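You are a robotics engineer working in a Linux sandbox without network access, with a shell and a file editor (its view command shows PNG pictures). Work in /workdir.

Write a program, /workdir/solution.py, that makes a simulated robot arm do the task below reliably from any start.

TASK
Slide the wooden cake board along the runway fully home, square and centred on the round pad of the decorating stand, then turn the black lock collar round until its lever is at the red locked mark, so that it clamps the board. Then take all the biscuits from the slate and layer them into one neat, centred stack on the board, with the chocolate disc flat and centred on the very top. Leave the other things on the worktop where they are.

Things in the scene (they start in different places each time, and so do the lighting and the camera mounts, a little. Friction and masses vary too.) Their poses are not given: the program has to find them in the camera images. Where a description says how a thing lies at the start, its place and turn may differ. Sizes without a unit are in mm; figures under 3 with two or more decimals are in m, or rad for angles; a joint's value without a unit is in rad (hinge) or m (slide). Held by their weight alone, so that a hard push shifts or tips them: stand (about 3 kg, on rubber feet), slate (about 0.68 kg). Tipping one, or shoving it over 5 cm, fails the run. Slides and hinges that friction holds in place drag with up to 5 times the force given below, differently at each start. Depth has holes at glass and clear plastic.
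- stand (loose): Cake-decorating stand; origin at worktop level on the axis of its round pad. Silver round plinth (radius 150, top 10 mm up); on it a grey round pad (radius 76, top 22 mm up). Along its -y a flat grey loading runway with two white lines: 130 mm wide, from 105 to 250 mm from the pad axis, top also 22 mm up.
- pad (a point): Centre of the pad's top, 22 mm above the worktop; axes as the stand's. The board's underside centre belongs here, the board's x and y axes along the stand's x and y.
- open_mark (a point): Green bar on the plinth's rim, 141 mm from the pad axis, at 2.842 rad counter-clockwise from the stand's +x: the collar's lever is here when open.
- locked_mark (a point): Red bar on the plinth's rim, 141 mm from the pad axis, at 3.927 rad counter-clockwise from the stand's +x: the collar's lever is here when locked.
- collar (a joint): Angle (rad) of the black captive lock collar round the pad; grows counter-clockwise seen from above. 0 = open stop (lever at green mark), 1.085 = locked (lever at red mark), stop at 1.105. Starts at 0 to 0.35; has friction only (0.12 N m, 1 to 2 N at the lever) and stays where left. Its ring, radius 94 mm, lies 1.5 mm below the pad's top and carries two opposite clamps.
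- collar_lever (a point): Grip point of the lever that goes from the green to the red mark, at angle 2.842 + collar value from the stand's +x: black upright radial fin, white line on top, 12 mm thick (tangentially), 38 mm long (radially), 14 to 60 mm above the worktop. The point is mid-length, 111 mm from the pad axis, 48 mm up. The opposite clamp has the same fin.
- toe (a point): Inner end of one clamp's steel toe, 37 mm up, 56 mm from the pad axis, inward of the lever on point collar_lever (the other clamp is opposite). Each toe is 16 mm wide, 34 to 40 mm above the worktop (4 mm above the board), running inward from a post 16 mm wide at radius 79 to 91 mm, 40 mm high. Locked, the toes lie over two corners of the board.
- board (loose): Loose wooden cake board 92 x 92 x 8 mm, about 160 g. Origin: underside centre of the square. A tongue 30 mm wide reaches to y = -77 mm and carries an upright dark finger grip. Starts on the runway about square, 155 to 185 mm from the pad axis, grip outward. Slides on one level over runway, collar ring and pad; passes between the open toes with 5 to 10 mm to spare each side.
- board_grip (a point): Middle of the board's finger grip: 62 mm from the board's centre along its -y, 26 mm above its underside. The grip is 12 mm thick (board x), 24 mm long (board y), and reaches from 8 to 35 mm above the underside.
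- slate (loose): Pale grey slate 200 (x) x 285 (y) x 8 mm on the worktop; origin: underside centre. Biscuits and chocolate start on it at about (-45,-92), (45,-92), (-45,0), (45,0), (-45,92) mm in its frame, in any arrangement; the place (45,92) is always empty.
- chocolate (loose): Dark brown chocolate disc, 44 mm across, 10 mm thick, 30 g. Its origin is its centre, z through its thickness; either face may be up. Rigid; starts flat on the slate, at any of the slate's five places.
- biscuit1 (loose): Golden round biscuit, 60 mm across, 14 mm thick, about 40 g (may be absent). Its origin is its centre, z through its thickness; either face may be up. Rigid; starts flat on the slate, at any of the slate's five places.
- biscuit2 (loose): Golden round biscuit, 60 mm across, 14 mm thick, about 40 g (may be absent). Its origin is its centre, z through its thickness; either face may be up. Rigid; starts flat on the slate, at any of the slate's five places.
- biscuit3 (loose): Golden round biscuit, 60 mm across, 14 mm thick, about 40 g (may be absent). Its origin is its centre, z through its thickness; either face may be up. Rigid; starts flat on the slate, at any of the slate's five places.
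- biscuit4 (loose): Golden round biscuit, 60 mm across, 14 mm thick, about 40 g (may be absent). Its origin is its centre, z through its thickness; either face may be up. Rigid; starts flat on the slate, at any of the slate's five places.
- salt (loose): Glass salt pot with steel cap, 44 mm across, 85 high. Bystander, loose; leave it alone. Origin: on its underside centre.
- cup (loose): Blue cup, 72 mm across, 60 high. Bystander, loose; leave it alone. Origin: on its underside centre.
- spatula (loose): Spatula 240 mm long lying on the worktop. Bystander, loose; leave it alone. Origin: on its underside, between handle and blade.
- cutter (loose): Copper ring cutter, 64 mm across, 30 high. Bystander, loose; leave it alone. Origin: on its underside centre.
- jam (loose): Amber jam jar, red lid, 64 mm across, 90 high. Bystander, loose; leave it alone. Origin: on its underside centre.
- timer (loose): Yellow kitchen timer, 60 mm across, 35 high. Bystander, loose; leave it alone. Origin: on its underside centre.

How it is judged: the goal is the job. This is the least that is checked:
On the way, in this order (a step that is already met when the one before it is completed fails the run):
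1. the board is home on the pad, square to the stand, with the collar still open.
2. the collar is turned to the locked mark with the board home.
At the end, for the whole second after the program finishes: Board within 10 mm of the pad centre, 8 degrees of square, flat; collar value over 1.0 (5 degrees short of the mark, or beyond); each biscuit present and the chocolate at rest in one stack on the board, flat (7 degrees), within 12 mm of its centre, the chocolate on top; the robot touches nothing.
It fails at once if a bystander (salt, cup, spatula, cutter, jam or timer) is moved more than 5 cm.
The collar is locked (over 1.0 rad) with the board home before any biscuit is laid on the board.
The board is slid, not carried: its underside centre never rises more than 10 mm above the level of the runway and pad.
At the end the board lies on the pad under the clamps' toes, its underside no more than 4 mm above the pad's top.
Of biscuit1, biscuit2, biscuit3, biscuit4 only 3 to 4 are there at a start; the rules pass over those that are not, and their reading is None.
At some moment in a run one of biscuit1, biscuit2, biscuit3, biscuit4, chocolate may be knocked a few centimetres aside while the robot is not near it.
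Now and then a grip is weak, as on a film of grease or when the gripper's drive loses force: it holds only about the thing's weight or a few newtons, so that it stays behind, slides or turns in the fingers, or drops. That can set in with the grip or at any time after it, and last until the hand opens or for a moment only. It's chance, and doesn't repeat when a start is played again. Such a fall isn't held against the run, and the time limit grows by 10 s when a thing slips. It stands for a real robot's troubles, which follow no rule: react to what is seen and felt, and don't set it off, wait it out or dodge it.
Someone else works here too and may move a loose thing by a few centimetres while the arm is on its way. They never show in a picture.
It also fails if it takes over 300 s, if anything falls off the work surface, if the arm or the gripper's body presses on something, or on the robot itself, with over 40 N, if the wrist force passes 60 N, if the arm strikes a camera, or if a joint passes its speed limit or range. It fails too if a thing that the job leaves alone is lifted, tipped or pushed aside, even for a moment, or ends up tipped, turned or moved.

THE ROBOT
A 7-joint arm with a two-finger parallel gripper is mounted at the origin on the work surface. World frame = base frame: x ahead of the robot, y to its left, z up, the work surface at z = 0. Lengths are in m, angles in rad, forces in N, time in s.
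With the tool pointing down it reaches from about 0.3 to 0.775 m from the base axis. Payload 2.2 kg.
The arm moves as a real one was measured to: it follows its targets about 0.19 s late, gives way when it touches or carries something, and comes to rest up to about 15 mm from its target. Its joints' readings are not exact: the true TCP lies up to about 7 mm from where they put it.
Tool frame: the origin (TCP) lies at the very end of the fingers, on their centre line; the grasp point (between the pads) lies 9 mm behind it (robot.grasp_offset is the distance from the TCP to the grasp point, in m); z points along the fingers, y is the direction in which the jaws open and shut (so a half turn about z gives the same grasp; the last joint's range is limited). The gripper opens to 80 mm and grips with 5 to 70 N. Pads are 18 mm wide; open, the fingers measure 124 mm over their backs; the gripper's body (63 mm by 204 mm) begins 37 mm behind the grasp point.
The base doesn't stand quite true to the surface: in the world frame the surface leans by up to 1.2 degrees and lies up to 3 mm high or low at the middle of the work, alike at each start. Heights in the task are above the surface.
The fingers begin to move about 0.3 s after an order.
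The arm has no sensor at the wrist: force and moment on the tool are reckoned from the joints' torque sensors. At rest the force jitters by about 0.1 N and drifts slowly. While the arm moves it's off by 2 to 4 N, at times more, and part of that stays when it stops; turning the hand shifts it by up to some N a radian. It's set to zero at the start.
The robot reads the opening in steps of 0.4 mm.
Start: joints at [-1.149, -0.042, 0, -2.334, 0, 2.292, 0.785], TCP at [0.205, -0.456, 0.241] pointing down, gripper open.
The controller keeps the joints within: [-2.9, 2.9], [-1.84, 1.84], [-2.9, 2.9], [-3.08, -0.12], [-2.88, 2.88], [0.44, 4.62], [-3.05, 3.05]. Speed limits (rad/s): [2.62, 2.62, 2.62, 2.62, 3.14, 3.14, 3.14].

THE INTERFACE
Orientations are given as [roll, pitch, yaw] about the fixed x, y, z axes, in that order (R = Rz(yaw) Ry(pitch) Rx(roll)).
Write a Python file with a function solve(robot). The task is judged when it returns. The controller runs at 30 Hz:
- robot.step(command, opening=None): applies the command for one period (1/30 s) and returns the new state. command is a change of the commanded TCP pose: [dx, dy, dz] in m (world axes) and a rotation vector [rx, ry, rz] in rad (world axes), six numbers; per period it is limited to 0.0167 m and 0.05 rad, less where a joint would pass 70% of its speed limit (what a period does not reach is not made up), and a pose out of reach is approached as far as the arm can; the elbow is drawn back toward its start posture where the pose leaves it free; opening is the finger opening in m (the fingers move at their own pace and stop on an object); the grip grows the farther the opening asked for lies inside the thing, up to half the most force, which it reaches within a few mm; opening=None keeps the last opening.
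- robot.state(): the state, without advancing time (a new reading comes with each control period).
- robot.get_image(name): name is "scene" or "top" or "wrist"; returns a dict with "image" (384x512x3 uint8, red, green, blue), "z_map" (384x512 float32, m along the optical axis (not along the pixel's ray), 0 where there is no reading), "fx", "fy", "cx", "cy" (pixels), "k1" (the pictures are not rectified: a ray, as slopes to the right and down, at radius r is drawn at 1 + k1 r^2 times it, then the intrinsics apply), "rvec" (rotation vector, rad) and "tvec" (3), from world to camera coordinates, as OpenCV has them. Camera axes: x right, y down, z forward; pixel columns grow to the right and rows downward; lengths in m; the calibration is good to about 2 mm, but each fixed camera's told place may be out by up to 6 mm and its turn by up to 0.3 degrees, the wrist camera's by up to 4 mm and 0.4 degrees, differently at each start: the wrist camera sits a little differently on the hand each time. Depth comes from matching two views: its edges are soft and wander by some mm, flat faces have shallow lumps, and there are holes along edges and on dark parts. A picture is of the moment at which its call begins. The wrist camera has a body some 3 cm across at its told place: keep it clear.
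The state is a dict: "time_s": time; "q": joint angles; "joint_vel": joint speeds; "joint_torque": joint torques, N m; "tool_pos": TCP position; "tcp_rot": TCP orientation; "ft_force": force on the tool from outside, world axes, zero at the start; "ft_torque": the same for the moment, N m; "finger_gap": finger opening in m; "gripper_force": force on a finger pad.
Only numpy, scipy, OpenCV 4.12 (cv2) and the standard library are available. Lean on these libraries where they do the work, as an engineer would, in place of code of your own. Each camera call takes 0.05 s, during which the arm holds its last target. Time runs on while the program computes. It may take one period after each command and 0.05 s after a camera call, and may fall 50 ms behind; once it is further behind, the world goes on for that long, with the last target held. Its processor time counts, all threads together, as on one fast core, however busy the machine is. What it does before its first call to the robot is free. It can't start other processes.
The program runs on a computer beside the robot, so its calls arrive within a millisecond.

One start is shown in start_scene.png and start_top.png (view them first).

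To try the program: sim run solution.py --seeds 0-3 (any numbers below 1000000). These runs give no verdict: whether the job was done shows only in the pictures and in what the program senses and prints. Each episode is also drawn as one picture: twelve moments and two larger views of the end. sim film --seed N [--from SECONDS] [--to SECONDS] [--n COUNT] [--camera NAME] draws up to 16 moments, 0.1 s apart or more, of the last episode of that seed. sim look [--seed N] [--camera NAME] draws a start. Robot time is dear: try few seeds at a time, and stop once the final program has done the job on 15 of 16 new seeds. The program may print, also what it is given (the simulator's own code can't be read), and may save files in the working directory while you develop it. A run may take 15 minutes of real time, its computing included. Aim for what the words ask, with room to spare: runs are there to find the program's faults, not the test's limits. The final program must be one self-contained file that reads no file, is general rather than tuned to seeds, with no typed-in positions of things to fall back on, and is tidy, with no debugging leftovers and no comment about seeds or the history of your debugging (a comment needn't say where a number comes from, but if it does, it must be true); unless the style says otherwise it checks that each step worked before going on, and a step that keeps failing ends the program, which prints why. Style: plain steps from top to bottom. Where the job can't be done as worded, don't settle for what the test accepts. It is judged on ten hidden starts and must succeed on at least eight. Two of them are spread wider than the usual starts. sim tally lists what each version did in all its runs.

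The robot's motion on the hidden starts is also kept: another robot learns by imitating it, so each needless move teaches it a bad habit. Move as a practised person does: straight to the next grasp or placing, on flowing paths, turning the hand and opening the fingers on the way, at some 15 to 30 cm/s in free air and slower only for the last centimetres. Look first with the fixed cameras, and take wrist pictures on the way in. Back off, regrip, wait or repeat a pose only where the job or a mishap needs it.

```bash
cd /workdir; ls -la; sim --help; nproc; python3 --version
```

View /workdir/start_scene.png

View /workdir/start_top.png

```text
total 496
drwxr-xr-x  3 agent agent   4096 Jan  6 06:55 .
drwxr-xr-x 23 root  root    4096 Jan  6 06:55 ..
drwxr-xr-x  2 agent agent   4096 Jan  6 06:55 pics
-rw-r--r--  1 agent agent 255917 Jan  1  1970 start_scene.png
-rw-r--r--  1 agent agent 236378 Jan  1  1970 start_top.png
usage: sim [-h] {run,look,film,tally} ...

positional arguments:
  {run,look,film,tally}

options:
  -h, --help            show this help message and exit
4
Python 3.13.15
```

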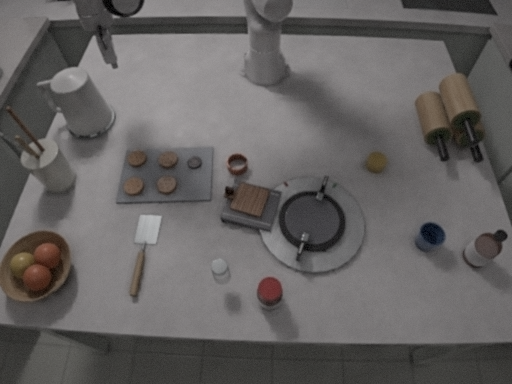

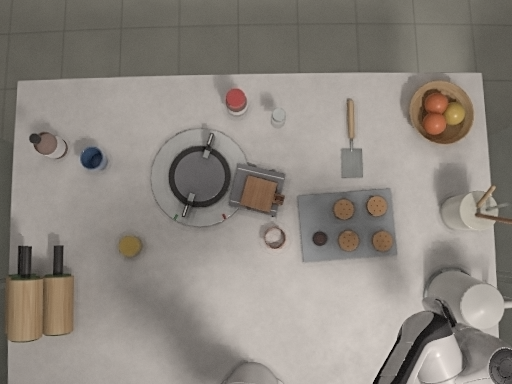

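```bash
cd /workdir; for c in run look film tally; do sim $c --help; done; ls pics; python3 -c "import cv2,scipy,numpy;print(cv2.__version__,scipy.__version__,numpy.__version__)"; pip list 2>/dev/null
```

```text
usage: sim run [-h] [--seeds SEEDS] [--film] program

positional arguments:
  program

options:
  -h, --help     show this help message and exit
  --seeds SEEDS
  --film
usage: sim look [-h] [--seed SEED] [--camera CAMERA]

options:
  -h, --help       show this help message and exit
  --seed SEED
  --camera CAMERA
usage: sim film [-h] [--seed SEED] [--from START] [--to STOP] [--n N]
                [--camera CAMERA]

options:
  -h, --help       show this help message and exit
  --seed SEED
  --from START
  --to STOP
  --n N
  --camera CAMERA
usage: sim tally [-h] [program]

positional arguments:
  program

options:
  -h, --help  show this help message and exit
4.12.0 1.16.1 2.3.5
```

```bash
cd /workdir; mkdir -p data; cat > probe.py <<'E'
import pickle, time, os, numpy as np
def solve(robot):
    d={n:robot.get_image(n) for n in ("scene","top","wrist")}
    d['top2']=robot.get_image('top')
    d['state']=robot.state()
    print(d['state'], robot.grasp_offset, [a for a in dir(robot) if a[0]!='_'])
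    for n in ("scene","top","wrist"):
        print(n,{k:v for k,v in d[n].items() if k not in('image','z_map')})
    print(os.getcwd())
    pickle.dump(d,open('data/start_%d.pkl'%time.time_ns(),'wb'))
E
sim run probe.py --seeds 0-7; ls data pics
```

```text
seed 0: ran (1.5 s)
  peaks (forces smoothed over 0.04 s; joint_speed as a share of its limit): {'wrist_N': 0.05, 'joint_speed': 0.0}
  printed:
    {'time_s': 0.2, 'q': array([-1.14910271e+00, -4.07511321e-02,  9.63579216e-05, -2.33510968e+00,
           -6.83112714e-07,  2.29243602e+00,  7.85399906e-01]), 'joint_vel': array([ 0.00028731,  0.0007458 , -0.00021531,  0.00046562,  0.00071117,
           -0.00042745,  0.00014311]), 'joint_torque': array([-1.07819150e-02, -2.66407443e+01, -6.14958265e-02,  2.10919271e+01,
            4.85075355e-01,  2.35069146e+00,  4.77184585e-02]), 'tool_pos': array([ 0.20451063, -0.45576439,  0.24032922]), 'tcp_rot': array([ 3.14158821e+00,  1.92252662e-03, -1.14900889e+00]), 'ft_force': array([-0.21261636, -0.08569201, -0.14916317]), 'ft_torque': array([0.00611407, 0.01997918, 0.00956141]), 'gripper_force': 0.0, 'finger_gap': 0.080388} 0.0088 ['MotionError', 'get_image', 'grasp_offset', 'state', 'step']
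    scene {'fx': 366.74462001425223, 'fy': 366.74462001425223, 'cx': 260.4427526677106, 'cy': 192.75602836648653, 'k1': -0.09693269591118639, 'rvec': array([ 1.86298912,  1.94279904, -0.53272846]), 'tvec': array([ 0.01599118, -0.43638002,  1.38601358])}
    top {'fx': 425.2828393660915, 'fy': 425.2828393660915, 'cx': 252.2243382952743, 'cy': 191.61014493245455, 'k1': -0.07906426424060116, 'rvec': array([ 2.15031671, -2.1677993 ,  0.10429052]), 'tvec': array([-0.00812926,  0.56596008,  1.22370127])}
    wrist {'fx': 401.1988369074611, 'fy': 401.1988369074611, 'cx': 253.85675990888416, 'cy': 185.87252089338253, 'k1': -0.003614842069158244, 'rvec': array([-0.63526871,  2.9638274 ,  0.49851001]), 'tvec': array([-0.02353596,  0.42993541,  0.5001487 ])}
    /workdir
seed 1: ran (1.5 s)
  peaks (forces smoothed over 0.04 s; joint_speed as a share of its limit): {'wrist_N': 0.05, 'joint_speed': 0.0}
  printed:
    {'time_s': 0.2, 'q': array([-1.14910785e+00, -4.07518996e-02,  1.00615391e-04, -2.33511583e+00,
            2.73443526e-06,  2.29243607e+00,  7.85403566e-01]), 'joint_vel': array([-6.97924178e-04,  1.23797299e-04,  1.22833736e-04,  2.71195212e-04,
            1.45897404e-04,  5.83107710e-05, -2.79976285e-04]), 'joint_torque': array([-2.63002874e-02, -2.66698892e+01, -6.56424462e-02,  2.11221329e+01,
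            4.73036734e-01,  2.37201533e+00,  4.55644082e-02]), 'tool_pos': array([ 0.20450954, -0.45576219,  0.24032696]), 'tcp_rot': array([ 3.14159059e+00,  1.92786364e-03, -1.14901569e+00]), 'ft_force': array([-0.09753032, -0.07908552, -0.13592694]), 'ft_torque': array([ 0.00889504,  0.00473099, -0.01564175]), 'gripper_force': 0.0, 'finger_gap': 0.080388} 0.0088 ['MotionError', 'get_image', 'grasp_offset', 'state', 'step']
    scene {'fx': 366.74462001425223, 'fy': 366.74462001425223, 'cx': 260.4427526677106, 'cy': 192.75602836648653, 'k1': -0.09693269591118639, 'rvec': array([ 1.89903401,  1.87461949, -0.53024281]), 'tvec': array([-0.02373681, -0.43595338,  1.3620717 ])}
    top {'fx': 425.2828393660915, 'fy': 425.2828393660915, 'cx': 252.2243382952743, 'cy': 191.61014493245455, 'k1': -0.07906426424060116, 'rvec': array([ 2.12960386, -2.17523908,  0.10843427]), 'tvec': array([0.01422662, 0.56145852, 1.2418645 ])}
    wrist {'fx': 401.1988369074611, 'fy': 401.1988369074611, 'cx': 253.85675990888416, 'cy': 185.87252089338253, 'k1': -0.003614842069158244, 'rvec': array([-0.63526871,  2.9638274 ,  0.49851001]), 'tvec': array([-0.02353427,  0.42993526,  0.50014998])}
    /workdir
seed 2: ran (1.5 s)
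  peaks (forces smoothed over 0.04 s; joint_speed as a share of its limit): {'wrist_N': 0.05, 'joint_speed': 0.0}
  printed:
    {'time_s': 0.2, 'q': array([-1.14910475e+00, -4.07556219e-02,  9.55942546e-05, -2.33510866e+00,
           -1.42190173e-06,  2.29243148e+00,  7.85397515e-01]), 'joint_vel': array([-1.65291602e-04,  9.11990372e-04,  1.46001399e-03, -1.18268099e-04,
           -8.71019098e-05,  1.69969091e-04, -7.03117243e-05]), 'joint_torque': array([ 1.96445318e-02, -2.67070953e+01, -1.84325525e-02,  2.11215415e+01,
            4.86672175e-01,  2.35140849e+00,  6.36538976e-02]), 'tool_pos': array([ 0.20450922, -0.45576485,  0.2403315 ]), 'tcp_rot': array([ 3.14158769e+00,  1.92155377e-03, -1.14900881e+00]), 'ft_force': array([-0.18162561, -0.25059557, -0.23079409]), 'ft_torque': array([-0.00747708, -0.00958326,  0.00262803]), 'gripper_force': 0.0, 'finger_gap': 0.080388} 0.0088 ['MotionError', 'get_image', 'grasp_offset', 'state', 'step']
    scene {'fx': 366.74462001425223, 'fy': 366.74462001425223, 'cx': 260.4427526677106, 'cy': 192.75602836648653, 'k1': -0.09693269591118639, 'rvec': array([ 1.86012401,  1.94961625, -0.55864364]), 'tvec': array([ 0.03614359, -0.44992686,  1.38709889])}
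    top {'fx': 425.2828393660915, 'fy': 425.2828393660915, 'cx': 252.2243382952743, 'cy': 191.61014493245455, 'k1': -0.07906426424060116, 'rvec': array([ 2.18322111, -2.15031616,  0.13330762]), 'tvec': array([-0.02000726,  0.56849376,  1.24805408])}
    wrist {'fx': 401.1988369074611, 'fy': 401.1988369074611, 'cx': 253.85675990888416, 'cy': 185.87252089338253, 'k1': -0.003614842069158244, 'rvec': array([-0.63526871,  2.9638274 ,  0.49851001]), 'tvec': array([-0.02353147,  0.42993282,  0.50015045])}
    /workdir
seed 3: ran (1.5 s)
  peaks (forces smoothed over 0.04 s; joint_speed as a share of its limit): {'wrist_N': 0.05, 'joint_speed': 0.0}
  printed:
    {'time_s': 0.2, 'q': array([-1.14909521e+00, -4.07510529e-02,  9.76883070e-05, -2.33510785e+00,
            4.30857723e-07,  2.29243905e+00,  7.85397455e-01]), 'joint_vel': array([-7.20577179e-05,  5.83328710e-04, -3.10860739e-04, -3.70528085e-04,
            2.82639514e-04, -1.55916174e-03,  7.45854847e-04]), 'joint_torque': array([  0.0623079 , -26.65166988,   0.03239554,  21.12523371,
             0.47640532,   2.36907199,   0.06700407]), 'tool_pos': array([ 0.20451533, -0.45576382,  0.24033023]), 'tcp_rot': array([ 3.14158900e+00,  1.91775357e-03, -1.14899835e+00]), 'ft_force': array([-0.16628738, -0.13486029,  0.0419885 ]), 'ft_torque': array([-0.00371266,  0.02057838, -0.01752553]), 'gripper_force': 0.0, 'finger_gap': 0.080388} 0.0088 ['MotionError', 'get_image', 'grasp_offset', 'state', 'step']
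    scene {'fx': 366.74462001425223, 'fy': 366.74462001425223, 'cx': 260.4427526677106, 'cy': 192.75602836648653, 'k1': -0.09693269591118639, 'rvec': array([ 1.87358599,  1.93109147, -0.54627094]), 'tvec': array([ 0.0260949 , -0.45083121,  1.38708502])}
    top {'fx': 425.2828393660915, 'fy': 425.2828393660915, 'cx': 252.2243382952743, 'cy': 191.61014493245455, 'k1': -0.07906426424060116, 'rvec': array([ 2.19043465, -2.14210755,  0.06774905]), 'tvec': array([9.95008196e-04, 5.46014093e-01, 1.26338191e+00])}
    wrist {'fx': 401.1988369074611, 'fy': 401.1988369074611, 'cx': 253.85675990888416, 'cy': 185.87252089338253, 'k1': -0.003614842069158244, 'rvec': array([-0.63526871,  2.9638274 ,  0.49851001]), 'tvec': array([-0.02353462,  0.42993493,  0.50014944])}
    /workdir
seed 4: ran (1.5 s)
  peaks (forces smoothed over 0.04 s; joint_speed as a share of its limit): {'wrist_N': 0.05, 'joint_speed': 0.0}
  printed:
    {'time_s': 0.2, 'q': array([-1.14911245e+00, -4.07548086e-02,  1.04924374e-04, -2.33511098e+00,
            4.33987199e-06,  2.29243185e+00,  7.85398752e-01]), 'joint_vel': array([ 0.00104331, -0.00011459,  0.00047434,  0.0007786 ,  0.00087638,
           -0.00020674, -0.00063362]), 'joint_torque': array([ -0.07347279, -26.61475719,  -0.12293206,  21.04533633,
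             0.48848455,   2.34104724,   0.05154722]), 'tool_pos': array([ 0.20451009, -0.45576341,  0.24033013]), 'tcp_rot': array([ 3.14159163e+00,  1.92431703e-03, -1.14901223e+00]), 'ft_force': array([ 0.17842269, -0.05905292, -0.08196722]), 'ft_torque': array([ 0.00269344, -0.01536117, -0.00750945]), 'gripper_force': 0.0, 'finger_gap': 0.080388} 0.0088 ['MotionError', 'get_image', 'grasp_offset', 'state', 'step']
    scene {'fx': 366.74462001425223, 'fy': 366.74462001425223, 'cx': 260.4427526677106, 'cy': 192.75602836648653, 'k1': -0.09693269591118639, 'rvec': array([ 1.86483776,  1.90601639, -0.5660662 ]), 'tvec': array([-0.00855467, -0.41326853,  1.39716049])}
    top {'fx': 425.2828393660915, 'fy': 425.2828393660915, 'cx': 252.2243382952743, 'cy': 191.61014493245455, 'k1': -0.07906426424060116, 'rvec': array([ 2.15631091, -2.13454643,  0.09842975]), 'tvec': array([9.04556605e-04, 5.66247601e-01, 1.24372369e+00])}
    wrist {'fx': 401.1988369074611, 'fy': 401.1988369074611, 'cx': 253.85675990888416, 'cy': 185.87252089338253, 'k1': -0.003614842069158244, 'rvec': array([-0.63526871,  2.9638274 ,  0.49851001]), 'tvec': array([-0.0235345 ,  0.42993586,  0.50015025])}
    /workdir
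seed 5: ran (1.5 s)
  peaks (forces smoothed over 0.04 s; joint_speed as a share of its limit): {'wrist_N': 0.05, 'joint_speed': 0.0}
  printed:
    {'time_s': 0.2, 'q': array([-1.14910152e+00, -4.07486214e-02,  1.03456799e-04, -2.33510967e+00,
           -1.66307841e-06,  2.29243855e+00,  7.85400444e-01]), 'joint_vel': array([ 0.00069761, -0.00041736,  0.00117715,  0.00092461, -0.0006931 ,
           -0.00022119, -0.00044649]), 'joint_torque': array([-1.45679388e-02, -2.66163716e+01, -4.72708124e-02,  2.10523053e+01,
            4.74750417e-01,  2.35334227e+00,  4.07922355e-02]), 'tool_pos': array([ 0.20451442, -0.45576305,  0.24032819]), 'tcp_rot': array([ 3.14158719e+00,  1.92249589e-03, -1.14900050e+00]), 'ft_force': array([-0.10555457, -0.13193645,  0.15761432]), 'ft_torque': array([-0.00367183,  0.00271819, -0.0082457 ]), 'gripper_force': 0.0, 'finger_gap': 0.080388} 0.0088 ['MotionError', 'get_image', 'grasp_offset', 'state', 'step']
    scene {'fx': 366.74462001425223, 'fy': 366.74462001425223, 'cx': 260.4427526677106, 'cy': 192.75602836648653, 'k1': -0.09693269591118639, 'rvec': array([ 1.85723261,  1.9451091 , -0.52860448]), 'tvec': array([ 0.02701969, -0.44827971,  1.37729444])}
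    top {'fx': 425.2828393660915, 'fy': 425.2828393660915, 'cx': 252.2243382952743, 'cy': 191.61014493245455, 'k1': -0.07906426424060116, 'rvec': array([ 2.15074561, -2.18557534,  0.11593559]), 'tvec': array([-4.06372554e-04,  5.54482560e-01,  1.23909092e+00])}
    wrist {'fx': 401.1988369074611, 'fy': 401.1988369074611, 'cx': 253.85675990888416, 'cy': 185.87252089338253, 'k1': -0.003614842069158244, 'rvec': array([-0.63526871,  2.9638274 ,  0.49851001]), 'tvec': array([-0.02353252,  0.42993292,  0.50014965])}
    /workdir
seed 6: ran (1.5 s)
  peaks (forces smoothed over 0.04 s; joint_speed as a share of its limit): {'wrist_N': 0.05, 'joint_speed': 0.0}
  printed:
    {'time_s': 0.2, 'q': array([-1.14909793e+00, -4.07555312e-02,  9.50201974e-05, -2.33511337e+00,
            1.96368244e-06,  2.29244166e+00,  7.85399685e-01]), 'joint_vel': array([-0.0002676 ,  0.00066037,  0.00106346,  0.00105456,  0.00223018,
           -0.00101197,  0.00114904]), 'joint_torque': array([-1.49803322e-03, -2.66367681e+01, -5.05270973e-02,  2.10898235e+01,
            5.20704552e-01,  2.37292380e+00,  6.68355461e-02]), 'tool_pos': array([ 0.20451251, -0.45576368,  0.24033032]), 'tcp_rot': array([ 3.14159025e+00,  1.91618511e-03, -1.14900697e+00]), 'ft_force': array([-0.02052215, -0.09327973, -0.07440581]), 'ft_torque': array([-0.01003165,  0.03288012,  0.01426325]), 'gripper_force': 0.0, 'finger_gap': 0.080388} 0.0088 ['MotionError', 'get_image', 'grasp_offset', 'state', 'step']
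    scene {'fx': 366.74462001425223, 'fy': 366.74462001425223, 'cx': 260.4427526677106, 'cy': 192.75602836648653, 'k1': -0.09693269591118639, 'rvec': array([ 1.89265941,  1.90782215, -0.52909044]), 'tvec': array([-0.01030116, -0.43940222,  1.38124836])}
    top {'fx': 425.2828393660915, 'fy': 425.2828393660915, 'cx': 252.2243382952743, 'cy': 191.61014493245455, 'k1': -0.07906426424060116, 'rvec': array([ 2.18005456, -2.15382657,  0.08871259]), 'tvec': array([-0.02215351,  0.56815433,  1.2445725 ])}
    wrist {'fx': 401.1988369074611, 'fy': 401.1988369074611, 'cx': 253.85675990888416, 'cy': 185.87252089338253, 'k1': -0.003614842069158244, 'rvec': array([-0.63526871,  2.9638274 ,  0.49851001]), 'tvec': array([-0.02353449,  0.42993538,  0.50014989])}
    /workdir
seed 7: ran (1.5 s)
  peaks (forces smoothed over 0.04 s; joint_speed as a share of its limit): {'wrist_N': 0.05, 'joint_speed': 0.0}
  printed:
    {'time_s': 0.2, 'q': array([-1.14910450e+00, -4.07538784e-02,  1.01601820e-04, -2.33510957e+00,
            2.69917006e-06,  2.29243928e+00,  7.85397826e-01]), 'joint_vel': array([-1.61465590e-04,  8.01388461e-05, -2.20319020e-05,  7.46464868e-04,
            3.17456838e-04,  1.07111906e-03,  8.93641239e-06]), 'joint_torque': array([ -0.04216872, -26.67654637,  -0.08603296,  21.19384631,
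             0.48420068,   2.40945331,   0.06451409]), 'tool_pos': array([ 0.20451293, -0.45576447,  0.24033092]), 'tcp_rot': array([ 3.14159054e+00,  1.91640831e-03, -1.14900559e+00]), 'ft_force': array([-0.12237423, -0.0435025 ,  0.04478078]), 'ft_torque': array([0.0297547 , 0.01024729, 0.0099264 ]), 'gripper_force': 0.0, 'finger_gap': 0.080388} 0.0088 ['MotionError', 'get_image', 'grasp_offset', 'state', 'step']
    scene {'fx': 366.74462001425223, 'fy': 366.74462001425223, 'cx': 260.4427526677106, 'cy': 192.75602836648653, 'k1': -0.09693269591118639, 'rvec': array([ 1.90126286,  1.90416406, -0.5482176 ]), 'tvec': array([ 0.01269693, -0.44380768,  1.35232933])}
    top {'fx': 425.2828393660915, 'fy': 425.2828393660915, 'cx': 252.2243382952743, 'cy': 191.61014493245455, 'k1': -0.07906426424060116, 'rvec': array([ 2.17473829, -2.11475574,  0.09972622]), 'tvec': array([-0.00444832,  0.56064037,  1.22452177])}
    wrist {'fx': 401.1988369074611, 'fy': 401.1988369074611, 'cx': 253.85675990888416, 'cy': 185.87252089338253, 'k1': -0.003614842069158244, 'rvec': array([-0.63526871,  2.9638274 ,  0.49851001]), 'tvec': array([-0.02353343,  0.4299365 ,  0.50015163])}
    /workdir
8 run
data:
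start_1799218543657557848.pkl
start_1799218543863492926.pkl
start_1799218543900373163.pkl
start_1799218543900374963.pkl
start_1799218547164249629.pkl
start_1799218547182299508.pkl
start_1799218547307202560.pkl
start_1799218547392051225.pkl

pics:
```

```bash
cd /workdir; cat > view0.py <<'E'
import pickle,glob,numpy as np,cv2
from scipy.spatial.transform import Rotation as Ro
fs=sorted(glob.glob('data/start_*'))
D=[pickle.load(open(f,'rb')) for f in fs]
for n in ('top','scene'):
    ims=[d[n]['image'][...,::-1] for d in D]
    cv2.imwrite(f'pics/all_{n}.png',np.vstack([np.hstack(ims[i:i+3]) for i in (0,3,5)]))
d=D[0]
for n in ('top','scene','wrist'):
    R=Ro.from_rotvec(d[n]['rvec']).as_matrix(); c=-R.T@d[n]['tvec']; print(n,c,R[2])
Rt=Ro.from_euler('xyz',d['state']['tcp_rot']).as_matrix()
print(Rt.T@(c-d['state']['tool_pos']), Rt.T@R.T)
out=[]
for n in ('top','scene','wrist'):
    c=d[n];R=Ro.from_rotvec(c['rvec']).as_matrix()
    u,v=np.meshgrid(np.arange(512.),np.arange(384.))
    K=np.array([[c['fx'],0,c['cx']],[0,c['fy'],c['cy']],[0,0,1]])
    r=cv2.undistortPoints(np.stack([u,v],-1).reshape(-1,1,2),K,np.array([c['k1'],0,0,0])).reshape(384,512,2)
    P=(np.dstack([r,np.ones((384,512))])*c['z_map'][...,None]-c['tvec'])@R
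    h=cv2.applyColorMap(np.clip((P[...,2]+.02)/.08*255,0,255).astype('u1'),cv2.COLORMAP_TURBO);h[c['z_map']==0]=0
    out.append(np.hstack([c['image'][...,::-1],h]))
cv2.imwrite('pics/d.png',cv2.resize(np.vstack(out),None,fx=1.5,fy=1.5))
E
python3 view0.py
```

View /workdir/pics/all_top.png

View /workdir/pics/d.png

```text
top [ 0.43597456 -0.01794506  1.30532386] [ 0.08538519  0.02418174 -0.99605452]
scene [ 1.12062979 -0.00519168  0.93386107] [-0.53240636 -0.00578084 -0.84646916]
wrist [ 0.21218306 -0.52945936  0.33196162] [-0.13426059  0.29836145 -0.94496272]
[ 0.07019977  0.02317571 -0.0917661 ] [[ 5.24021722e-04 -9.45588344e-01 -3.25365038e-01]
 [ 9.99999847e-01  4.37134515e-04  3.40148223e-04]
 [-1.79411907e-04 -3.25365167e-01  9.45588428e-01]]
```

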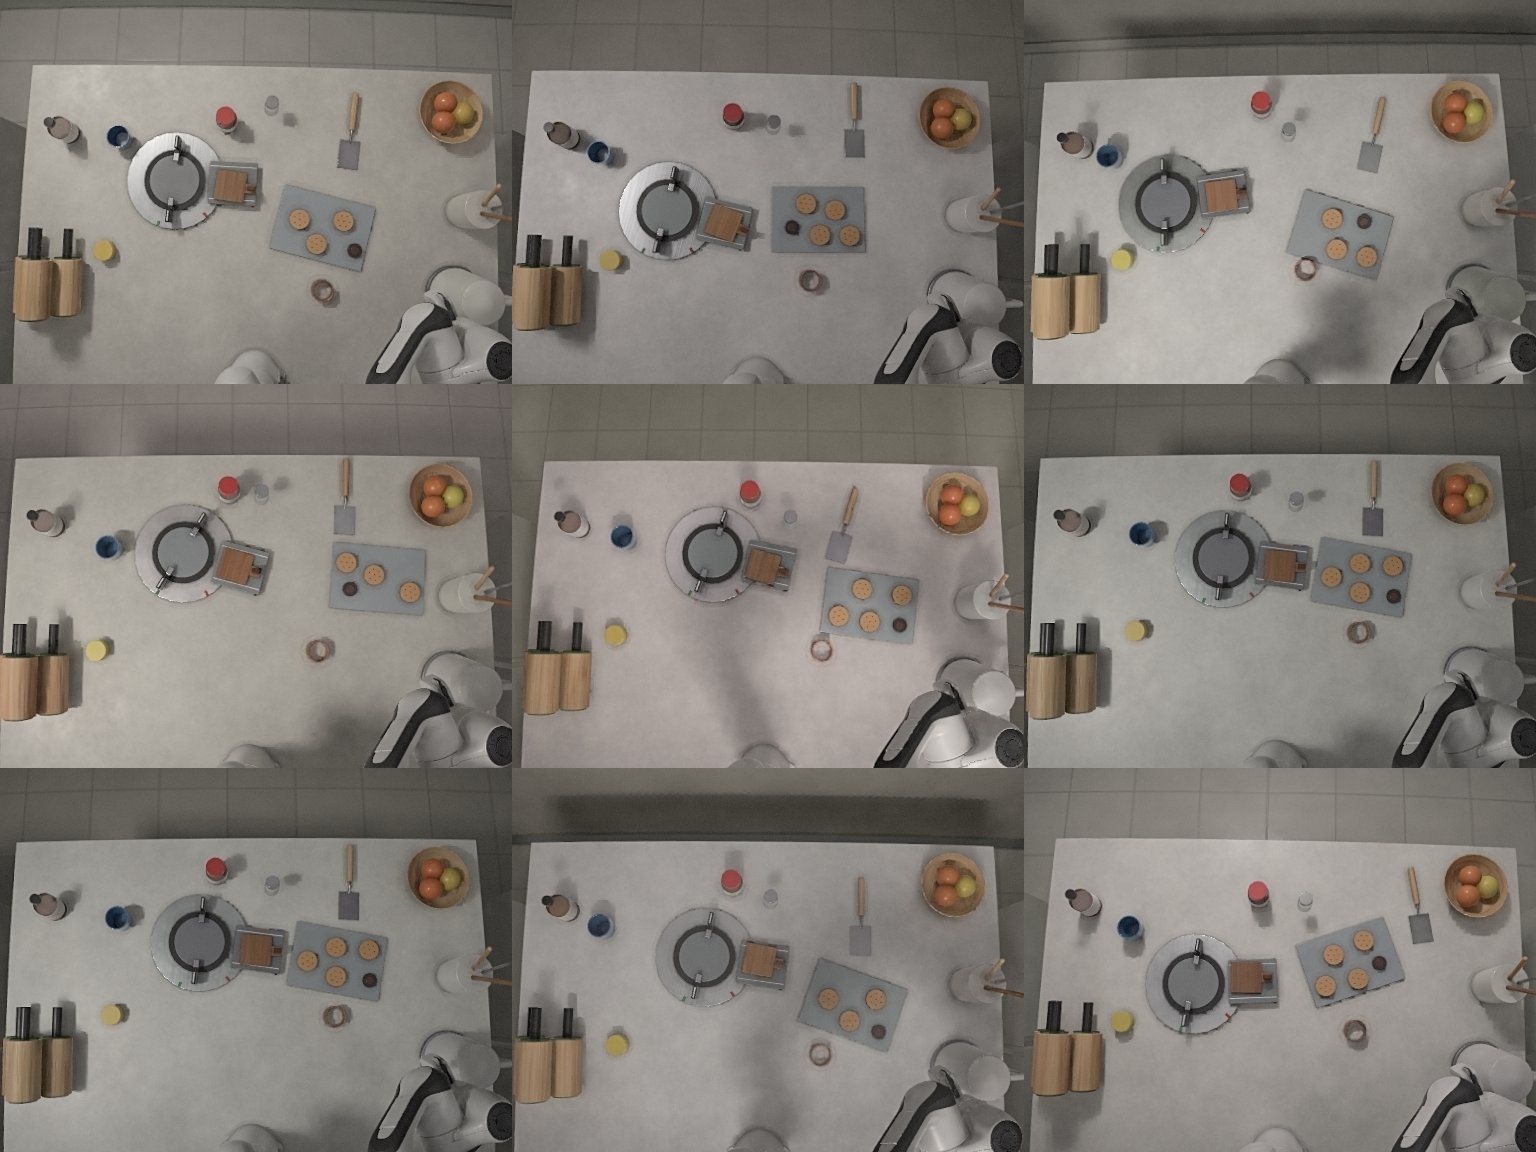

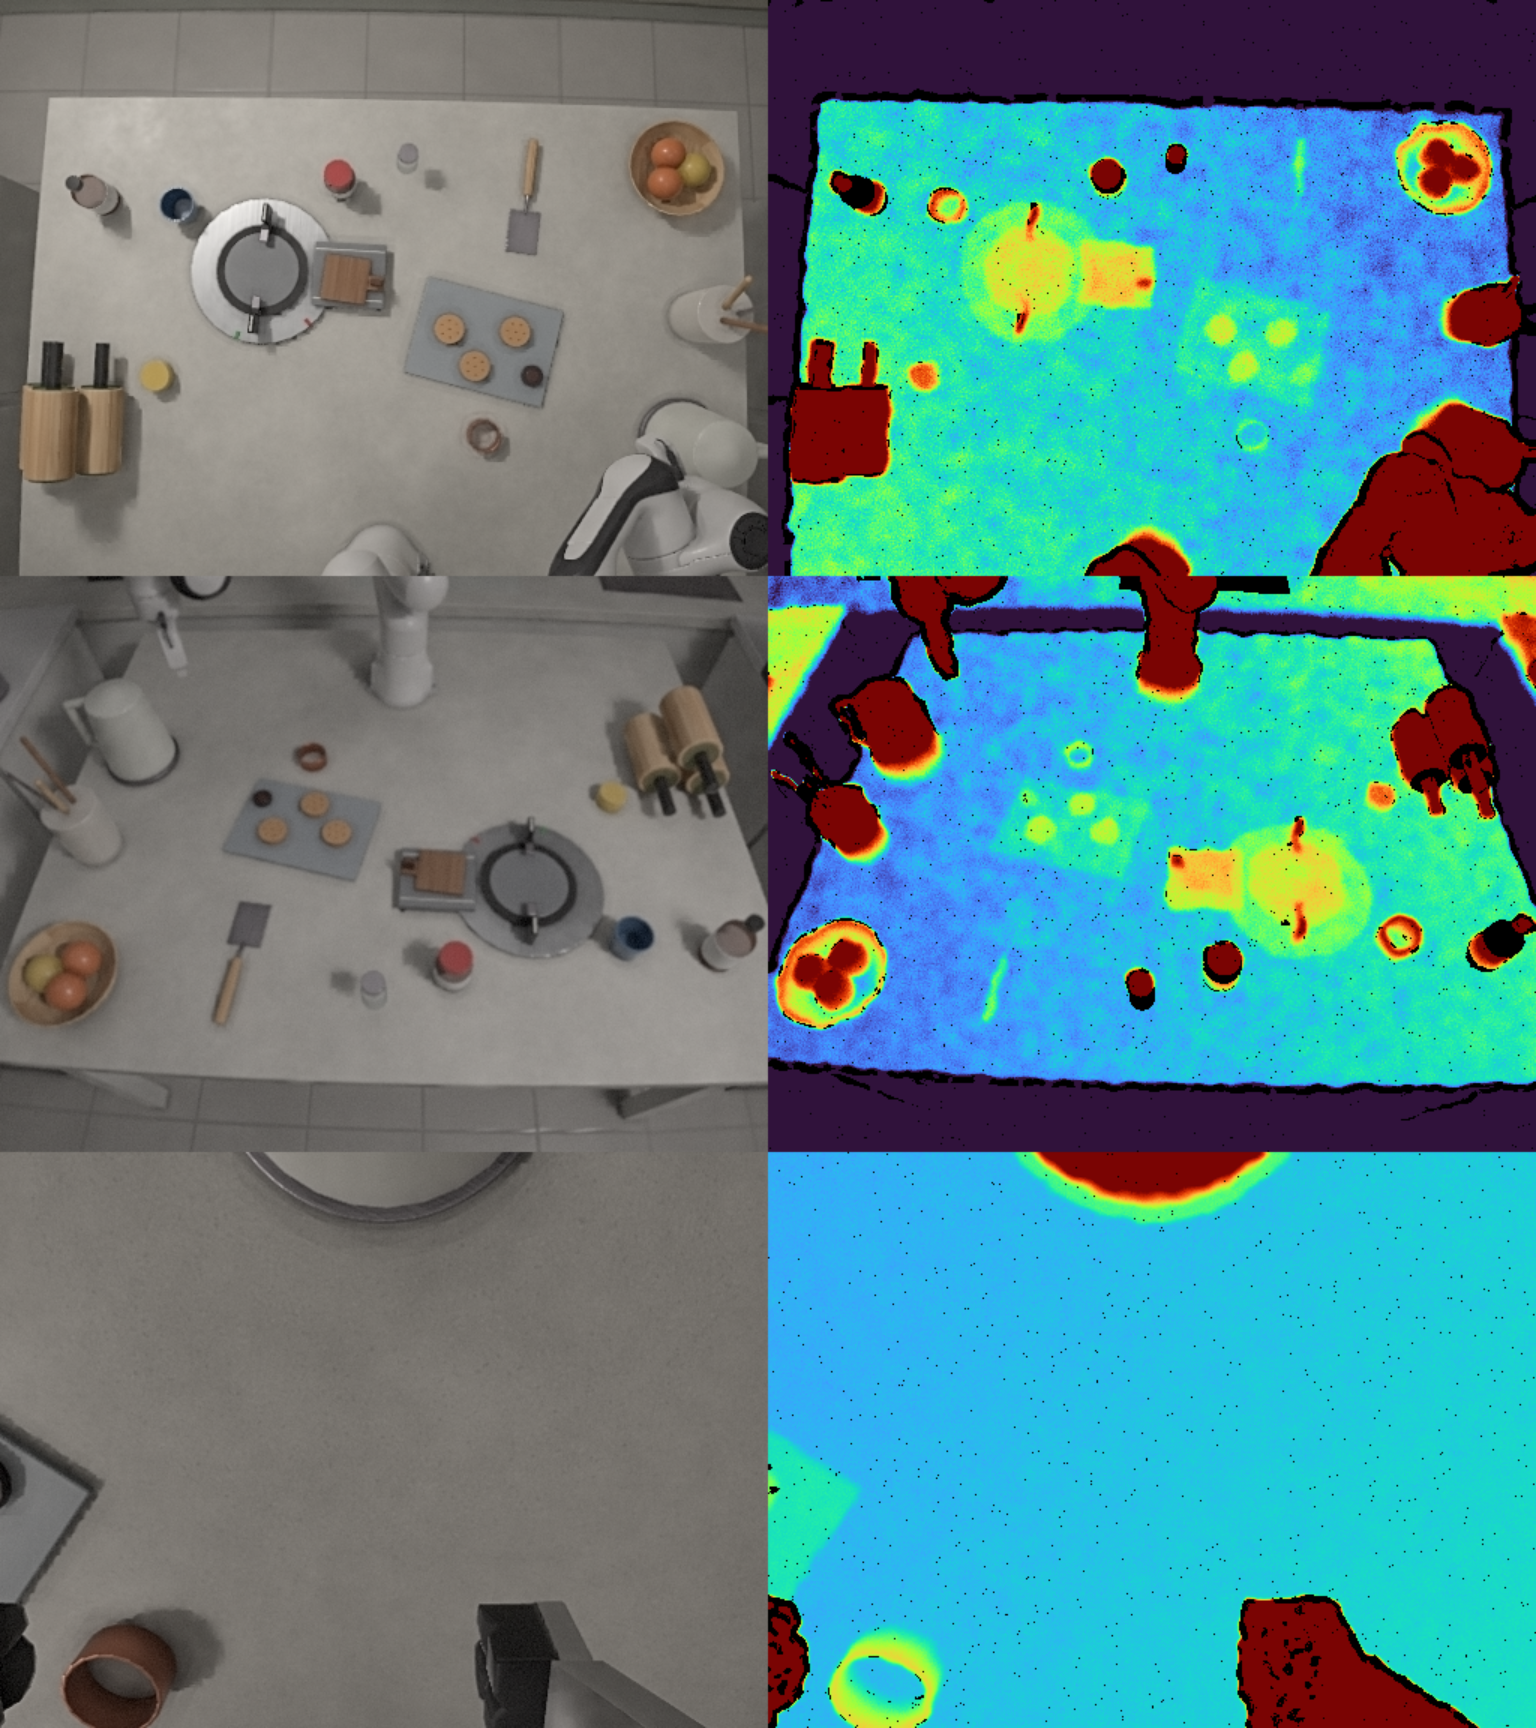

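```bash
cd /workdir; cat > lib0.py <<'E'
import numpy as np,cv2
from scipy.spatial.transform import Rotation as Ro
def proj(c,P):
    q=P@Ro.from_rotvec(c['rvec']).as_matrix().T+c['tvec']; s=q[...,:2]/q[...,2:]
    s=s*(1+c['k1']*(s**2).sum(-1,keepdims=True)); return (s*[c['fx'],c['fy']]+[c['cx'],c['cy']]).astype('f4')
def cloud(c):
    R=Ro.from_rotvec(c['rvec']).as_matrix()
    u,v=np.meshgrid(np.arange(512.),np.arange(384.))
    K=np.array([[c['fx'],0,c['cx']],[0,c['fy'],c['cy']],[0,0,1]])
    r=cv2.undistortPoints(np.stack([u,v],-1).reshape(-1,1,2),K,np.array([c['k1'],0,0,0])).reshape(384,512,2)
    P=(np.dstack([r,np.ones((384,512))])*c['z_map'][...,None]-c['tvec'])@R
    P[c['z_map']==0]=np.nan
    return P
def plane(c):
    P=cloud(c)[::4,::4].reshape(-1,3);P=P[np.abs(P[:,2])<.03];P=P[(P[:,0]>.15)&(P[:,0]<.85)&(abs(P[:,1])<.55)]
    A=np.c_[P[:,0]-.5,P[:,1],np.ones(len(P))];k=np.ones(len(P),bool)
    for t in(.01,.006,.004,.004,.004):
        w=np.linalg.lstsq(A[k],P[k,2],rcond=None)[0];k=abs(A@w-P[:,2])<t
    return w
def ortho(c,cen,z,half,res):
    g=np.arange(-half,half,res);X,Y=np.meshgrid(cen[0]+g,cen[1]+g,indexing='ij')
    return cv2.remap(c['image'],proj(c,np.dstack([X,Y,X*0+z])),None,cv2.INTER_LINEAR)
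def ring(c):
    o=ortho(c,(.5,0),.021,.5,.003).mean(-1).astype('f4');g=np.arange(-36,37)*.003;r=np.hypot(*np.meshgrid(g,g))
    t=((r<.076)|(r>.094)).astype('f4');m=cv2.matchTemplate(o,t,cv2.TM_CCOEFF_NORMED,mask=((r>.06)&(r<.108)).astype('f4'))
    m=np.nan_to_num(m,posinf=0,neginf=0);i=np.unravel_index(m.argmax(),m.shape);return np.array([0,-.5])+(np.array(i)+36)*.003,m.max()
E
cat > v1.py <<'E'
from lib0 import *
import pickle,glob
D=[pickle.load(open(f,'rb')) for f in sorted(glob.glob('data/start_*'))]
o=[]
for d in D:
    p,s=ring(d['top']);print(p,s,ring(d['scene']),plane(d['top']).round(4),plane(d['scene']).round(4))
    o.append(ortho(d['top'],p-[0,.05],.022,.22,.001)[::-1,::-1,::-1])
cv2.imwrite('pics/o.png',np.vstack([np.hstack(o[:4]),np.hstack(o[4:])]))
E
python3 v1.py
```

View /workdir/pics/o.png

```text
[0.579 0.253] 0.6970239 (array([0.576, 0.256]), np.float32(0.74582165)) [-0.0069  0.0116  0.0018] [-0.0042  0.0132  0.0017]
[0.51  0.283] 0.65594333 (array([0.501, 0.286]), np.float32(0.63788116)) [-0.0014  0.0155  0.0098] [-0.0055  0.0205 -0.0055]
[0.537 0.343] 0.766677 (array([0.546, 0.331]), np.float32(0.45057863)) [-0.0067  0.0206 -0.0001] [-0.0054  0.0182 -0.0037]
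[0.642 0.196] 0.8169839 (array([0.627, 0.193]), np.float32(0.58538866)) [-0.004   0.0159  0.0054] [-0.0092  0.0183  0.0084]
[0.636 0.169] 0.81908846 (array([0.636, 0.172]), np.float32(0.7218892)) [-0.007   0.0139 -0.0067] [-0.0077  0.0161  0.0046]
[0.615 0.148] 0.77078253 (array([0.612, 0.145]), np.float32(0.58588684)) [-0.0054  0.0156  0.0028] [-0.0076  0.0125  0.0038]
[0.579 0.166] 0.86415654 (array([0.585, 0.172]), np.float32(0.5636773)) [-0.0052  0.0107  0.0016] [-0.0042  0.0152  0.0031]
[0.486 0.259] 0.83286834 (array([0.48 , 0.265]), np.float32(0.73929656)) [-0.0007  0.0146  0.0014] [-0.0096  0.016   0.0008]
```

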